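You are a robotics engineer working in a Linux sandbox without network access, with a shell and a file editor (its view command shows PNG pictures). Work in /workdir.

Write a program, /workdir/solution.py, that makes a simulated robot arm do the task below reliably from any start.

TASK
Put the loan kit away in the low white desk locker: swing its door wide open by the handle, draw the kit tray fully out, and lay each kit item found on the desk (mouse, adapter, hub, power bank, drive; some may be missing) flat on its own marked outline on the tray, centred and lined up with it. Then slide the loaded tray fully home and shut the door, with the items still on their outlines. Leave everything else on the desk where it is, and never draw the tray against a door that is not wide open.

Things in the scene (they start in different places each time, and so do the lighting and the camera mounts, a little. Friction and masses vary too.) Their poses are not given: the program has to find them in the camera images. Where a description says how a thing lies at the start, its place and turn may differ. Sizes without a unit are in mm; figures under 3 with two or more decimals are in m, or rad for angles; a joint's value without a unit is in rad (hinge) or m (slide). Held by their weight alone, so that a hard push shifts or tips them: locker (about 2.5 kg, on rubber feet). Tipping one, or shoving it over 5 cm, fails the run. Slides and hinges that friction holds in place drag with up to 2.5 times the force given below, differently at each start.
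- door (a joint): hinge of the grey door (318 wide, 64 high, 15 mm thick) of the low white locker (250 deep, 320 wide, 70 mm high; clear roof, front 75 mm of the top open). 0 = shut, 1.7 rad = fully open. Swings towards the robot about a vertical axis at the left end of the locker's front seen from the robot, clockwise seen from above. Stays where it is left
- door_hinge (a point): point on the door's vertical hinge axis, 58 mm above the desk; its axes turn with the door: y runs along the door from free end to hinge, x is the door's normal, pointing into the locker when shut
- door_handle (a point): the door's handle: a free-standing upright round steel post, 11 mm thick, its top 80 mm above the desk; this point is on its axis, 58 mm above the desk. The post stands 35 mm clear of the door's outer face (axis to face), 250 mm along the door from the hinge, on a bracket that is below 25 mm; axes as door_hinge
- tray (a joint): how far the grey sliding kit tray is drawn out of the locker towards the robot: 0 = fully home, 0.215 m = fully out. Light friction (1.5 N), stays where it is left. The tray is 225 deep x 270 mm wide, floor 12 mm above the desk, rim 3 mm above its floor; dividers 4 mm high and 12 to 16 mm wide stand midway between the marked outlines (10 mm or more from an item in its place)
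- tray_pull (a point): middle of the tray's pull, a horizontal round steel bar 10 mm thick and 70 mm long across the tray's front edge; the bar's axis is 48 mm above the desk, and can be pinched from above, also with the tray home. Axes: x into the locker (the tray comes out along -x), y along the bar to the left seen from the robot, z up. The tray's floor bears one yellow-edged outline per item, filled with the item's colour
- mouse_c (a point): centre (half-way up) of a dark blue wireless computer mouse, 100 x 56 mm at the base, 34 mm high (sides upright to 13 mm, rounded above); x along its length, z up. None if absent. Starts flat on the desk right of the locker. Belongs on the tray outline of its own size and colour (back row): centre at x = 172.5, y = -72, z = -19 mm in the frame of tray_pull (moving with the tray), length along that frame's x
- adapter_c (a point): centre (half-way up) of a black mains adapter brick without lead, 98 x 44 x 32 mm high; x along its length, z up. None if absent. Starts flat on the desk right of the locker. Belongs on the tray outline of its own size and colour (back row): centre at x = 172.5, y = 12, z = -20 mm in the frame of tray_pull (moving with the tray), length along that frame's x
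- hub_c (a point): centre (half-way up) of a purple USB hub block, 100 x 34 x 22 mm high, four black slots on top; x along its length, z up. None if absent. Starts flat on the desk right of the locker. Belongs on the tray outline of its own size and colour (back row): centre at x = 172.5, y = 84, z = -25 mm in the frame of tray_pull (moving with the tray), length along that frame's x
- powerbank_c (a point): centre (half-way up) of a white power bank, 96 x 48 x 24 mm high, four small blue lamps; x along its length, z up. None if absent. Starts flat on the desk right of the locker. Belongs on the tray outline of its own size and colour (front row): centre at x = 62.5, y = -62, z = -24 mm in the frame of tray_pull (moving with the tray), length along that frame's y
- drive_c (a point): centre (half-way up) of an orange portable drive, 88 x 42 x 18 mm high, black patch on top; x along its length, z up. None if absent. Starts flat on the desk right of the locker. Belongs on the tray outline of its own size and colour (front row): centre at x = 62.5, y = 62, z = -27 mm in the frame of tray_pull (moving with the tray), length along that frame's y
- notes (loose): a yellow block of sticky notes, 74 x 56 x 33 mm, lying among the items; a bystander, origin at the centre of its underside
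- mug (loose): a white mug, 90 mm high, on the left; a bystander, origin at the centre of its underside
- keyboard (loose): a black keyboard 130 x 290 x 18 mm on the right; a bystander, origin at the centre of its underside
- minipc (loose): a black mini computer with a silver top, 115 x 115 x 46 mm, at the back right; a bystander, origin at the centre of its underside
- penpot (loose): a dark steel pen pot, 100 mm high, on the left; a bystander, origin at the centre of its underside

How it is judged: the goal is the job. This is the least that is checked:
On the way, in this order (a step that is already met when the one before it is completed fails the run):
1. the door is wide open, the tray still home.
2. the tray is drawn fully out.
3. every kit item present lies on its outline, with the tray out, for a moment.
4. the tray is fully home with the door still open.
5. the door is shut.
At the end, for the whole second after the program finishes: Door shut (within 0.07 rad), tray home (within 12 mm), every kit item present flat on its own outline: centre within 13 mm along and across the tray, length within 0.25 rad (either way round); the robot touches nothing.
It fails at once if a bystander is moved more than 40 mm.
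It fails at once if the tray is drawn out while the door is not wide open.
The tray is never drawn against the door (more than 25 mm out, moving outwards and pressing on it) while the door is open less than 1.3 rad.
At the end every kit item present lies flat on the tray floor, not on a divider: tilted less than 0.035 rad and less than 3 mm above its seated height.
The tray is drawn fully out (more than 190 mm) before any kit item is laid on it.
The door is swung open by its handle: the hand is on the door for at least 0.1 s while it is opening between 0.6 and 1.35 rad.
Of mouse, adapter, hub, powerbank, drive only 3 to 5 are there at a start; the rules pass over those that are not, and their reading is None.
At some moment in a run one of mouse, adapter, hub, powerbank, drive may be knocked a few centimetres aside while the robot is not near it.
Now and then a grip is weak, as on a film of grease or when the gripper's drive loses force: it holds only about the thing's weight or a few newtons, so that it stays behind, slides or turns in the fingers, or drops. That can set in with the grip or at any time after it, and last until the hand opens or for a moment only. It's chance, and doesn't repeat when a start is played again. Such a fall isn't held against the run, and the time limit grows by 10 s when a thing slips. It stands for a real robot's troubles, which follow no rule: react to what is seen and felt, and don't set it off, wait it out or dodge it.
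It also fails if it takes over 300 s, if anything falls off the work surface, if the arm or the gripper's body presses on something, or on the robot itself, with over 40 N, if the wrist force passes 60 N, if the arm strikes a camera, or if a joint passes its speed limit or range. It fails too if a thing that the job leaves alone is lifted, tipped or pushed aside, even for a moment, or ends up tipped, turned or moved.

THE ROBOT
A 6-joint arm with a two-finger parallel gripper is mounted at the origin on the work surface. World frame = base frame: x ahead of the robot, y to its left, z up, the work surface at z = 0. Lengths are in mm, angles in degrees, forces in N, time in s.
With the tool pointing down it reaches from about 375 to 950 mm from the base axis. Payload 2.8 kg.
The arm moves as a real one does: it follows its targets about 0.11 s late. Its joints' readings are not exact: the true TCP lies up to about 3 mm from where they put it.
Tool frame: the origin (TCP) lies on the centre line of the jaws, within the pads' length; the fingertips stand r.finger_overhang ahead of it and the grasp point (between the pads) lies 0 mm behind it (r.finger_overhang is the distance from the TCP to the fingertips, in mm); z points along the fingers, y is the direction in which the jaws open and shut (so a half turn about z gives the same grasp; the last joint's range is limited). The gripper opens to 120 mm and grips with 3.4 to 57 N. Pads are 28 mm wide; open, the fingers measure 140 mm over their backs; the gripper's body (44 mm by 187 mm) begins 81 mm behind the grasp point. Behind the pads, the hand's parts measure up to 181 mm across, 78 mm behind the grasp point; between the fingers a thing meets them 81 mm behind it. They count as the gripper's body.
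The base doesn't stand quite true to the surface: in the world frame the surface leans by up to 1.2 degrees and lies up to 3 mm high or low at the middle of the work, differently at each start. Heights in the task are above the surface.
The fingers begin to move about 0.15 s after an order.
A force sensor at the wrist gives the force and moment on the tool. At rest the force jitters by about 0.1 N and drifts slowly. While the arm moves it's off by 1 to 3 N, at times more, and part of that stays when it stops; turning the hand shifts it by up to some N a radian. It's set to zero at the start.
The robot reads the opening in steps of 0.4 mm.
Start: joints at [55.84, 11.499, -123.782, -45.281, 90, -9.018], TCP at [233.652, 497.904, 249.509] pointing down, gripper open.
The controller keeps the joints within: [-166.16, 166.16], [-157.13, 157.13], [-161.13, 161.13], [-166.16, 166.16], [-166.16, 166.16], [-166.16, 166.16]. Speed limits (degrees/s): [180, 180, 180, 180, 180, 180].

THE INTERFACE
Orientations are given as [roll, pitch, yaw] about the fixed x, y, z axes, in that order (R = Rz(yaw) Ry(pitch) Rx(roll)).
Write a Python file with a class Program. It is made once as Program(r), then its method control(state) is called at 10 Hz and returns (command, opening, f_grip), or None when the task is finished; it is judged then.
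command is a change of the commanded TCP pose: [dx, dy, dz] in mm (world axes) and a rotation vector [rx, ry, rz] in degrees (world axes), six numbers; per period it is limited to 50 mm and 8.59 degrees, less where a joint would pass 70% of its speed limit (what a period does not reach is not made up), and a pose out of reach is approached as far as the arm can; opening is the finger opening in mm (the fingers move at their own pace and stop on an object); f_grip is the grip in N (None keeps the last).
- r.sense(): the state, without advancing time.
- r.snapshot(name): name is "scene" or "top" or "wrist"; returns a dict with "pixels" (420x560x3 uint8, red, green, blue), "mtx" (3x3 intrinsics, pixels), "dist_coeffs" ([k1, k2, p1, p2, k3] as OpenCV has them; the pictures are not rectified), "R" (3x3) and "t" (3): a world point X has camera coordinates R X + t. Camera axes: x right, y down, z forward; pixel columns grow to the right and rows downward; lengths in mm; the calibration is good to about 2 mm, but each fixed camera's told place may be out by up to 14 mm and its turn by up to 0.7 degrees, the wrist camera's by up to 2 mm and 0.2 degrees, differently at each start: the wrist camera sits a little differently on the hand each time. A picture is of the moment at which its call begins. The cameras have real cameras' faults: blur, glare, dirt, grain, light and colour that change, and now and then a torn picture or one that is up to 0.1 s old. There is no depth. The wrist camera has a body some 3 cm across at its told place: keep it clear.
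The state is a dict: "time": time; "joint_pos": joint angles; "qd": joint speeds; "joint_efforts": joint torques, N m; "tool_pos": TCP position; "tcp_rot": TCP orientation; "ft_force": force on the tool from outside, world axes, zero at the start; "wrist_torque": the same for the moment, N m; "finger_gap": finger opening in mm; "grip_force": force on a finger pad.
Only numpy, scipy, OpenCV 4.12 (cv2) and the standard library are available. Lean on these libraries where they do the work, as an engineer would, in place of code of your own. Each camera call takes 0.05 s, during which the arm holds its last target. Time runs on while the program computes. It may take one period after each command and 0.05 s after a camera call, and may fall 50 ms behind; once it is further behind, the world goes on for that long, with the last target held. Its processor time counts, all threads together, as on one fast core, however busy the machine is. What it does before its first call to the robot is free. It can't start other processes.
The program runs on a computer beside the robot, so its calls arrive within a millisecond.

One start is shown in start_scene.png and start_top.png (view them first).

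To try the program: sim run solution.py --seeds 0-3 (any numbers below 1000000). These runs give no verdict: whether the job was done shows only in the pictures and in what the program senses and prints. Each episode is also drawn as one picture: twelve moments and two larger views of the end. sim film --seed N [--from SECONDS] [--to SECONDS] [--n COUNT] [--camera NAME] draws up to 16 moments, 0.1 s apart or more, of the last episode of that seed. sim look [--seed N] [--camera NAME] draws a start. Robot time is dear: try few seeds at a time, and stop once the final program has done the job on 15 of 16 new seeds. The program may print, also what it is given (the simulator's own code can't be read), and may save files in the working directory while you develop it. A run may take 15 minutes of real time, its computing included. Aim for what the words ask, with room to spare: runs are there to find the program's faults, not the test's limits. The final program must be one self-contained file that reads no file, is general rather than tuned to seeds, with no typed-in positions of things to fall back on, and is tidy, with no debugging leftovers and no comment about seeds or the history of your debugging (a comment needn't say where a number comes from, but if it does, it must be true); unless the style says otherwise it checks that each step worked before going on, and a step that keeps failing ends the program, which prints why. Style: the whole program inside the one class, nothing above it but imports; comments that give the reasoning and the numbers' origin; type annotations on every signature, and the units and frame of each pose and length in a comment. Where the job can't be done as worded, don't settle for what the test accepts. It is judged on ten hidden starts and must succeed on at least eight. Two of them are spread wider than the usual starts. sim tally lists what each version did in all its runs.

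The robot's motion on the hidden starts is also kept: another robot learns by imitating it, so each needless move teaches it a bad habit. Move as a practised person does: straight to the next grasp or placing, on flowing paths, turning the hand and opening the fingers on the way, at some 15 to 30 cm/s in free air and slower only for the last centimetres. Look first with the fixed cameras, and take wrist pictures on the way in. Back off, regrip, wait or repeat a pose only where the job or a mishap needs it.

View /workdir/start_scene.png

View /workdir/start_top.png

```bash
cd /workdir; ls -la; sim --help; sim run --help; sim look --help; sim film --help; nproc; python3 -c "import cv2,scipy,numpy;print(cv2.__version__,scipy.__version__,numpy.__version__)"
```

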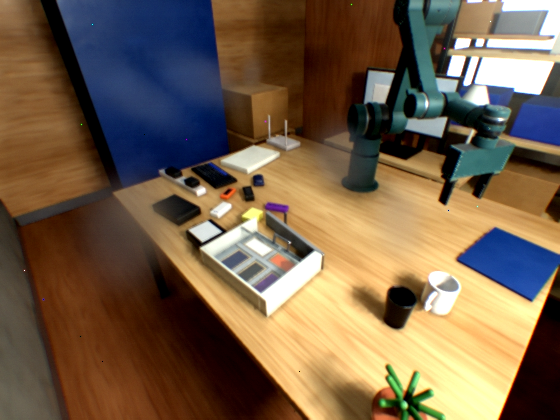

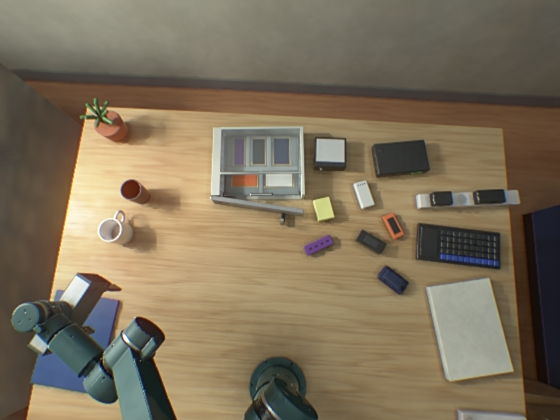

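```text
total 548
drwxr-xr-x  3 agent agent   4096 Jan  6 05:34 .
drwxr-xr-x 23 root  root    4096 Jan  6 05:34 ..
drwxr-xr-x  2 agent agent   4096 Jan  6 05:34 pics
-rw-r--r--  1 agent agent 310464 Jan  1  1970 start_scene.png
-rw-r--r--  1 agent agent 237304 Jan  1  1970 start_top.png
usage: sim [-h] {run,look,film,tally} ...

positional arguments:
  {run,look,film,tally}

options:
  -h, --help            show this help message and exit
usage: sim run [-h] [--seeds SEEDS] [--film] program

positional arguments:
  program

options:
  -h, --help     show this help message and exit
  --seeds SEEDS
  --film
usage: sim look [-h] [--seed SEED] [--camera CAMERA]

options:
  -h, --help       show this help message and exit
  --seed SEED
  --camera CAMERA
usage: sim film [-h] [--seed SEED] [--from START] [--to STOP] [--n N]
                [--camera CAMERA]

options:
  -h, --help       show this help message and exit
  --seed SEED
  --from START
  --to STOP
  --n N
  --camera CAMERA
4
4.12.0 1.16.1 2.3.5
```

```bash
cd /workdir; mkdir -p d; cat > probe.py <<'E'
import pickle, numpy as np, time, os
class Program:
    def __init__(s, r):
        s.r=r
    def control(s, st):
        r=s.r
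        d={n:r.snapshot(n) for n in ("scene","top","wrist")}
        d['st']=st
        k=int(abs(d['top']['t'][0]*1000))%100000
        pickle.dump(d,open(f'/workdir/d/p_{k}.pkl','wb'))
        print(k, r.finger_overhang, [a for a in dir(r) if a[0]!='_'])
        np.set_printoptions(precision=3,suppress=True)
        print(st)
        for n in ("scene","top","wrist"):
            c=d[n]; R=np.array(c['R']); print(n,list(c.keys()),c['mtx'],c['dist_coeffs'],R,-R.T@c['t'])
        return None
E
time sim run probe.py --seeds 0-1; ls pics d
```

```text
seed 0: ran (1.45 s)
  peaks (forces smoothed over 0.04 s; joint_speed as a share of its limit): {'wrist_N': 0.13, 'joint_speed': 0.0}
  printed:
    12446 11.0 ['PlanningError', 'finger_overhang', 'sense', 'snapshot']
    {'time': 0.0, 'joint_pos': array([  55.84 ,   11.781, -123.8  ,  -45.014,   90.   ,   -9.019]), 'qd': array([ 0.108, -0.03 , -0.171, -0.052, -0.053, -0.015]), 'joint_efforts': array([ -0.166, -23.455,  23.432,  -3.846,  -0.001,   0.002]), 'tool_pos': array([232.74 , 496.55 , 245.766]), 'tcp_rot': array([-179.911,    0.561,   64.859]), 'ft_force': array([0., 0., 0.]), 'wrist_torque': array([-0.   , -0.001,  0.   ]), 'grip_force': 0.0, 'finger_gap': 120.00899999999999}
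    scene ['pixels', 'mtx', 'dist_coeffs', 'R', 't'] [[286.961   0.    279.5  ]
     [  0.    286.961 209.5  ]
     [  0.      0.      1.   ]] [-0.006  0.     0.     0.     0.   ] [[-0.741  0.671  0.022]
     [ 0.391  0.459 -0.798]
     [-0.546 -0.583 -0.602]] [1148.796  664.927  737.932]
    top ['pixels', 'mtx', 'dist_coeffs', 'R', 't'] [[341.294   0.    281.189]
     [  0.    340.953 210.349]
     [  0.      0.      1.   ]] [-0.053  0.061  0.     0.    -0.02 ] [[-0.031 -0.999 -0.014]
     [-0.979  0.034 -0.203]
     [ 0.203  0.007 -0.979]] [ 328.533  -14.355 1188.42 ]
    wrist ['pixels', 'mtx', 'dist_coeffs', 'R', 't'] [[404.863   0.    278.45 ]
     [  0.    404.828 211.504]
     [  0.      0.      1.   ]] [ 0.009 -0.057  0.    -0.001  0.038] [[ 0.905 -0.426 -0.002]
     [-0.41  -0.874  0.261]
     [-0.112 -0.235 -0.965]] [277.811 555.417 397.267]
seed 1: ran (1.45 s)
  peaks (forces smoothed over 0.04 s; joint_speed as a share of its limit): {'wrist_N': 0.26, 'joint_speed': 0.0}
  printed:
    40565 11.0 ['PlanningError', 'finger_overhang', 'sense', 'snapshot']
    {'time': 0.0, 'joint_pos': array([  55.846,   11.514, -124.161,  -45.016,   90.003,   -9.018]), 'qd': array([-0.045,  0.055, -0.148,  0.041,  0.164,  0.118]), 'joint_efforts': array([ -0.413, -41.13 ,  15.344,  -3.809,  -0.001,   0.005]), 'tool_pos': array([231.149, 494.335, 245.424]), 'tcp_rot': array([-179.894,    0.65 ,   64.865]), 'ft_force': array([0., 0., 0.]), 'wrist_torque': array([0.008, 0.005, 0.003]), 'grip_force': 0.0, 'finger_gap': 120.00899999999999}
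    scene ['pixels', 'mtx', 'dist_coeffs', 'R', 't'] [[286.961   0.    279.5  ]
     [  0.    286.961 209.5  ]
     [  0.      0.      1.   ]] [-0.006  0.     0.     0.     0.   ] [[-0.727  0.686  0.019]
     [ 0.385  0.43  -0.817]
     [-0.568 -0.587 -0.577]] [1166.415  652.509  672.641]
    top ['pixels', 'mtx', 'dist_coeffs', 'R', 't'] [[341.294   0.    281.189]
     [  0.    340.953 210.349]
     [  0.      0.      1.   ]] [-0.053  0.061  0.     0.    -0.02 ] [[-0.041 -0.999 -0.012]
     [-0.98   0.042 -0.194]
     [ 0.195  0.004 -0.981]] [ 319.765   13.467 1205.024]
    wrist ['pixels', 'mtx', 'dist_coeffs', 'R', 't'] [[404.863   0.    278.45 ]
     [  0.    404.828 211.504]
     [  0.      0.      1.   ]] [ 0.009 -0.057  0.    -0.001  0.038] [[ 0.905 -0.425 -0.002]
     [-0.41  -0.874  0.262]
     [-0.113 -0.236 -0.965]] [276.373 553.43  396.917]
2 run
d:
p_12446.pkl
p_40565.pkl

pics:

real	0m3.066s
user	0m0.016s
sys	0m0.022s
```

```bash
cd /workdir; rm d/*; sed -i 's/^        print(st)/        return None/' probe.py; sim run probe.py --seeds 0-23 > probe.log; grep -A3 '^seed' probe.log | grep -E '^seed|11.0' | paste - - | awk '{gsub(":","",$2); print "mv d/p_"$6".pkl d/s"$2".pkl"}' | sh; ls d; python3 -c "
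import pickle,cv2,numpy as np
for g in range(2):
  ims=[cv2.resize(pickle.load(open(f'd/s{i}.pkl','rb'))['top']['pixels'][80:350,150:510,::-1],None,fx=1.4,fy=1.4,interpolation=cv2.INTER_CUBIC) for i in range(g*12,g*12+12)]
  cv2.imwrite(f'm{g}.png',np.vstack([np.hstack(ims[i*3:i*3+3]) for i in range(4)]))
"
```

View /workdir/m0.png

View /workdir/m1.png

```text
s0.pkl
s1.pkl
s10.pkl
s11.pkl
s12.pkl
s13.pkl
s14.pkl
s15.pkl
s16.pkl
s17.pkl
s18.pkl
s19.pkl
s2.pkl
s20.pkl
s21.pkl
s22.pkl
s23.pkl
s3.pkl
s4.pkl
s5.pkl
s6.pkl
s7.pkl
s8.pkl
s9.pkl
```

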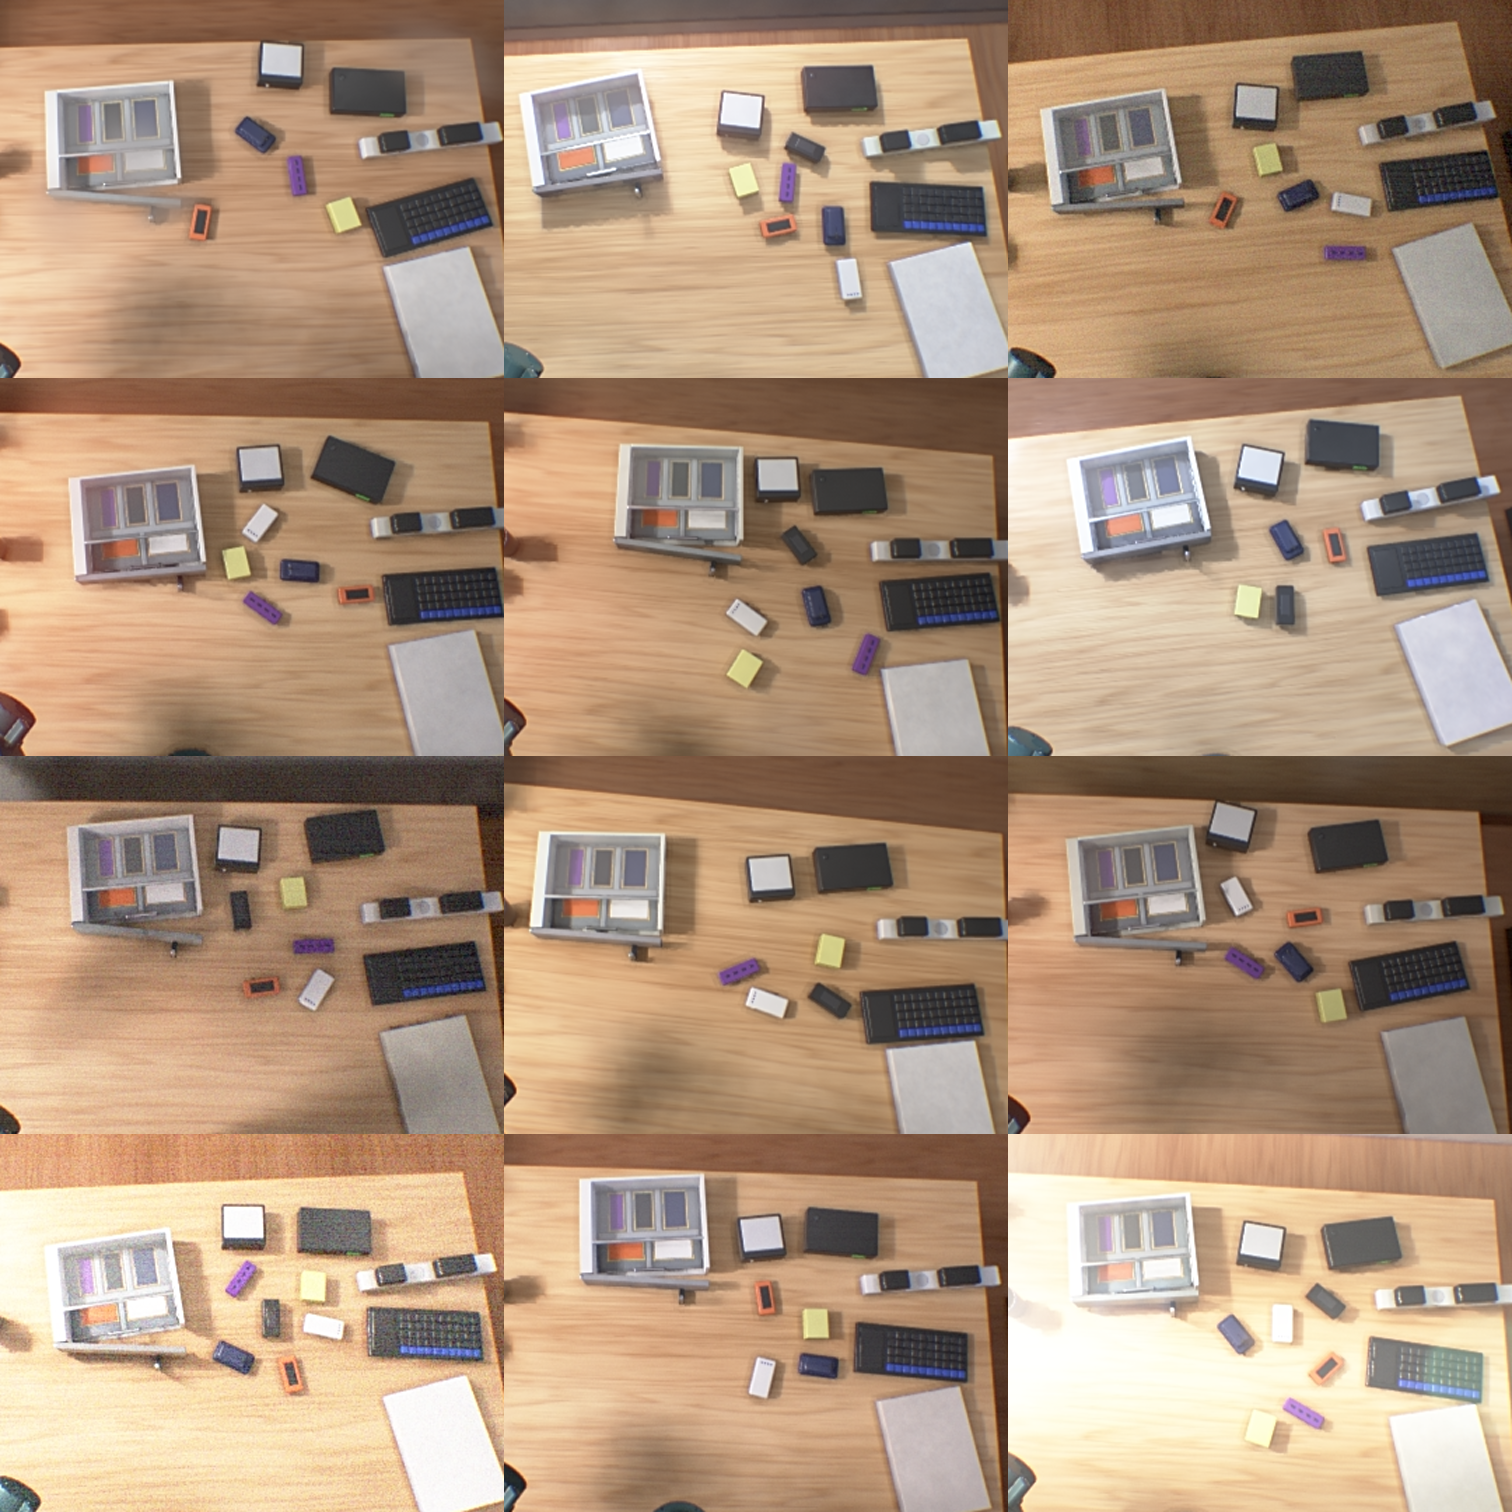

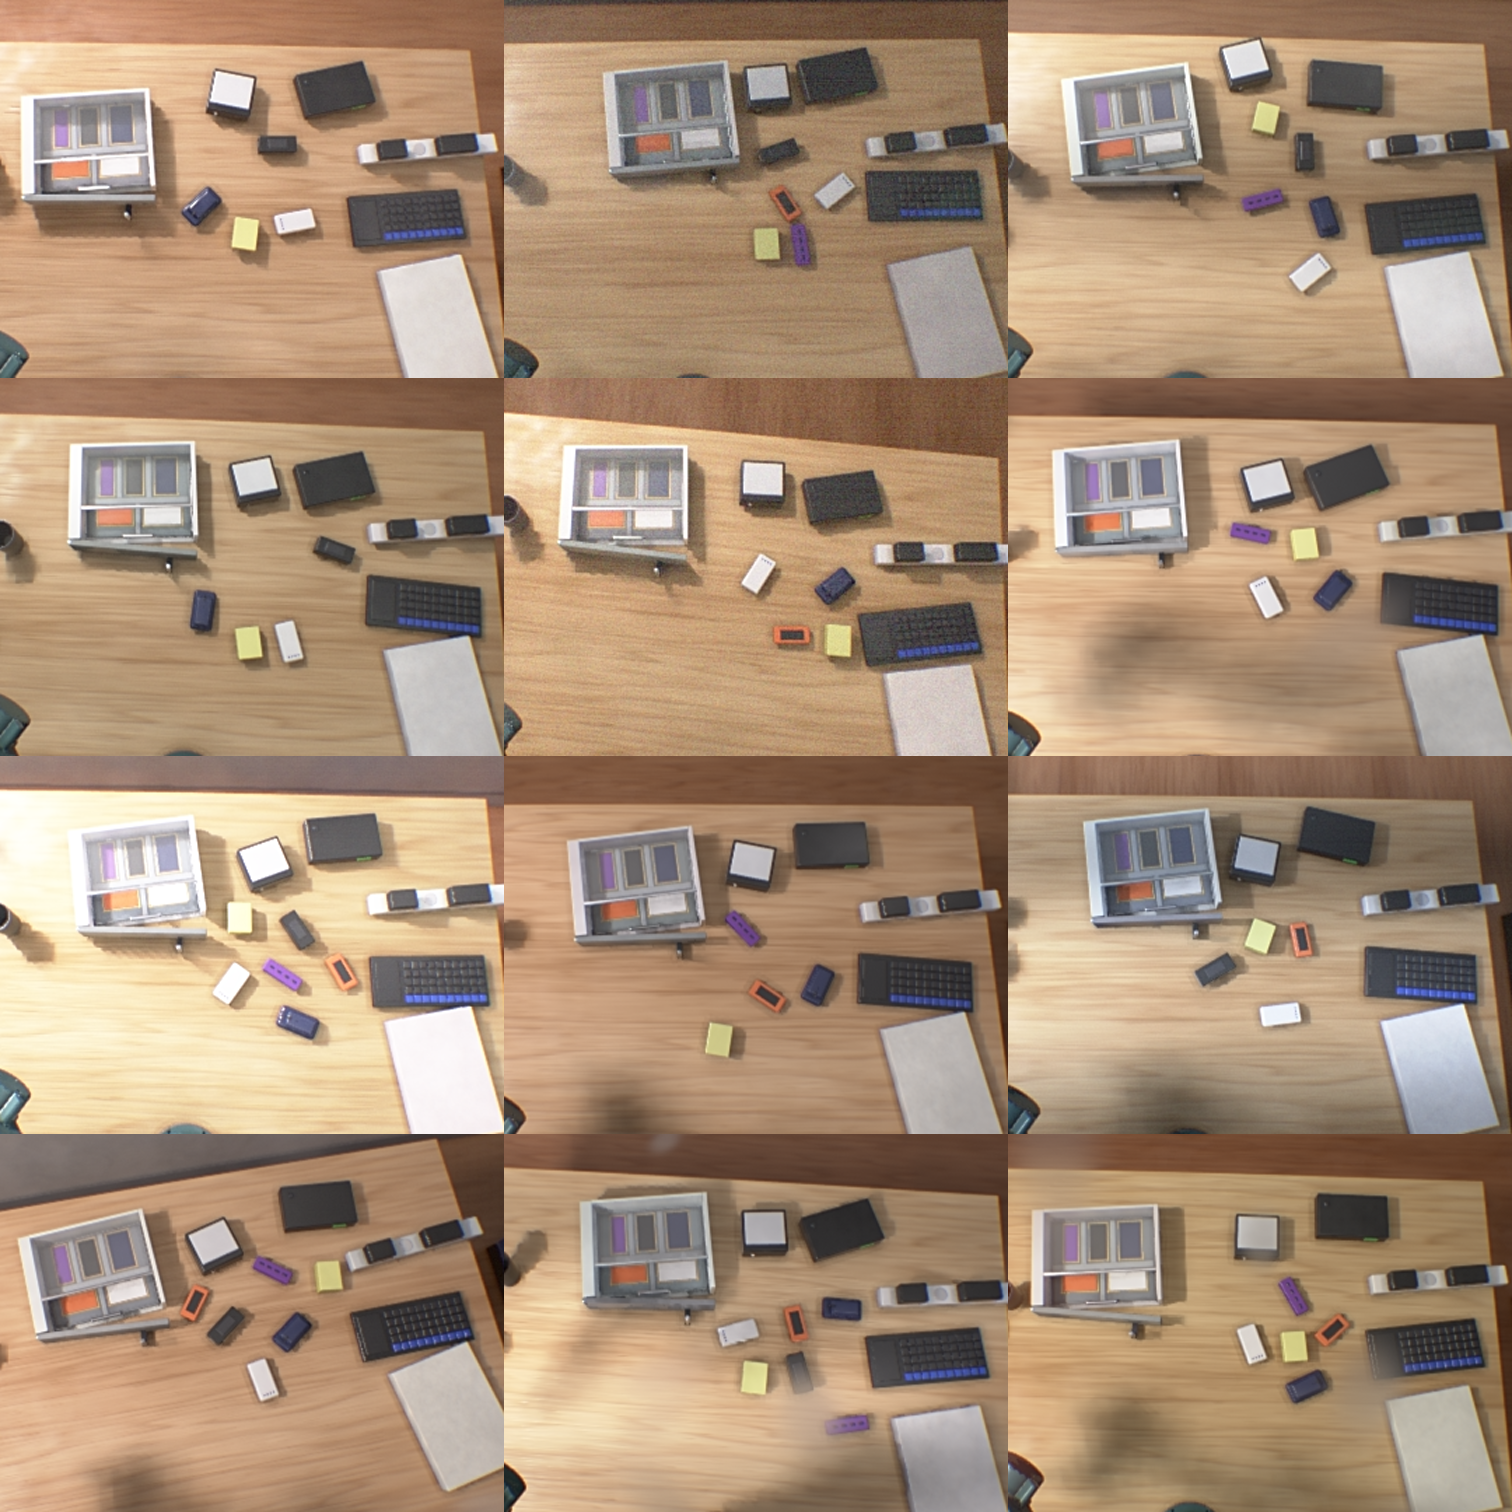

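```bash
cd /workdir; cat > u.py <<'E'
import pickle,cv2,numpy as np
np.set_printoptions(precision=2,suppress=True,linewidth=160)
def L(n): return pickle.load(open(f'/workdir/d/{n}.pkl','rb'))
def proj(c,P):
    P=np.asarray(P,float); sh=P.shape[:-1]
    return cv2.projectPoints(P.reshape(-1,3),cv2.Rodrigues(np.array(c['R']))[0],np.array(c['t']),np.array(c['mtx']),np.array(c['dist_coeffs']))[0].reshape(*sh,2)
def back(c,uv,z):
    n=cv2.undistortPoints(np.array(uv,float).reshape(-1,1,2),np.array(c['mtx']),np.array(c['dist_coeffs'])).reshape(-1,2)
    R=np.array(c['R']);o=-R.T@c['t'];d=np.c_[n,np.ones(len(n))]@R
    return o+d*((z-o[2])/d[:,2])[:,None]
def ortho(c,x0,x1,y0,y1,z,s,grid=100):
    xs=np.arange(x1,x0,-s);ys=np.arange(y1,y0,-s)
    X,Y=np.meshgrid(xs,ys,indexing='ij')
    uv=proj(c,np.dstack([X,Y,X*0+z])).astype('f4')
    im=cv2.remap(np.ascontiguousarray(c['pixels'][...,::-1]),uv,None,cv2.INTER_CUBIC)
    if grid:
      for x in range(-1000,1500,grid):
        if x0<x<x1: r=int((x1-x)/s);cv2.line(im,(0,r),(9999,r),(0,255,0),1);cv2.putText(im,str(x),(0,r),0,.4,(0,0,0))
        if y0<x<y1: r=int((y1-x)/s);cv2.line(im,(r,0),(r,9999),(0,255,0),1);cv2.putText(im,str(x),(r,10),0,.4,(0,0,0))
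    return im
def mont(ims,n,f='m.png'):
    ims=list(ims)
    while len(ims)%n: ims.append(ims[0]*0)
    cv2.imwrite(f,np.vstack([np.hstack(ims[i:i+n]) for i in range(0,len(ims),n)]))
E
python3 -c "
from u import *
mont([ortho(L(f's{i}')['top'],100,1000,-750,500,12,1.6) for i in (0,1,4,21)],2)
mont([L(f's{i}')[n]['pixels'][...,::-1] for n in ('scene','wrist') for i in (0,1,11)],3,'m1.png')"
```

View /workdir/m.png

View /workdir/m1.png

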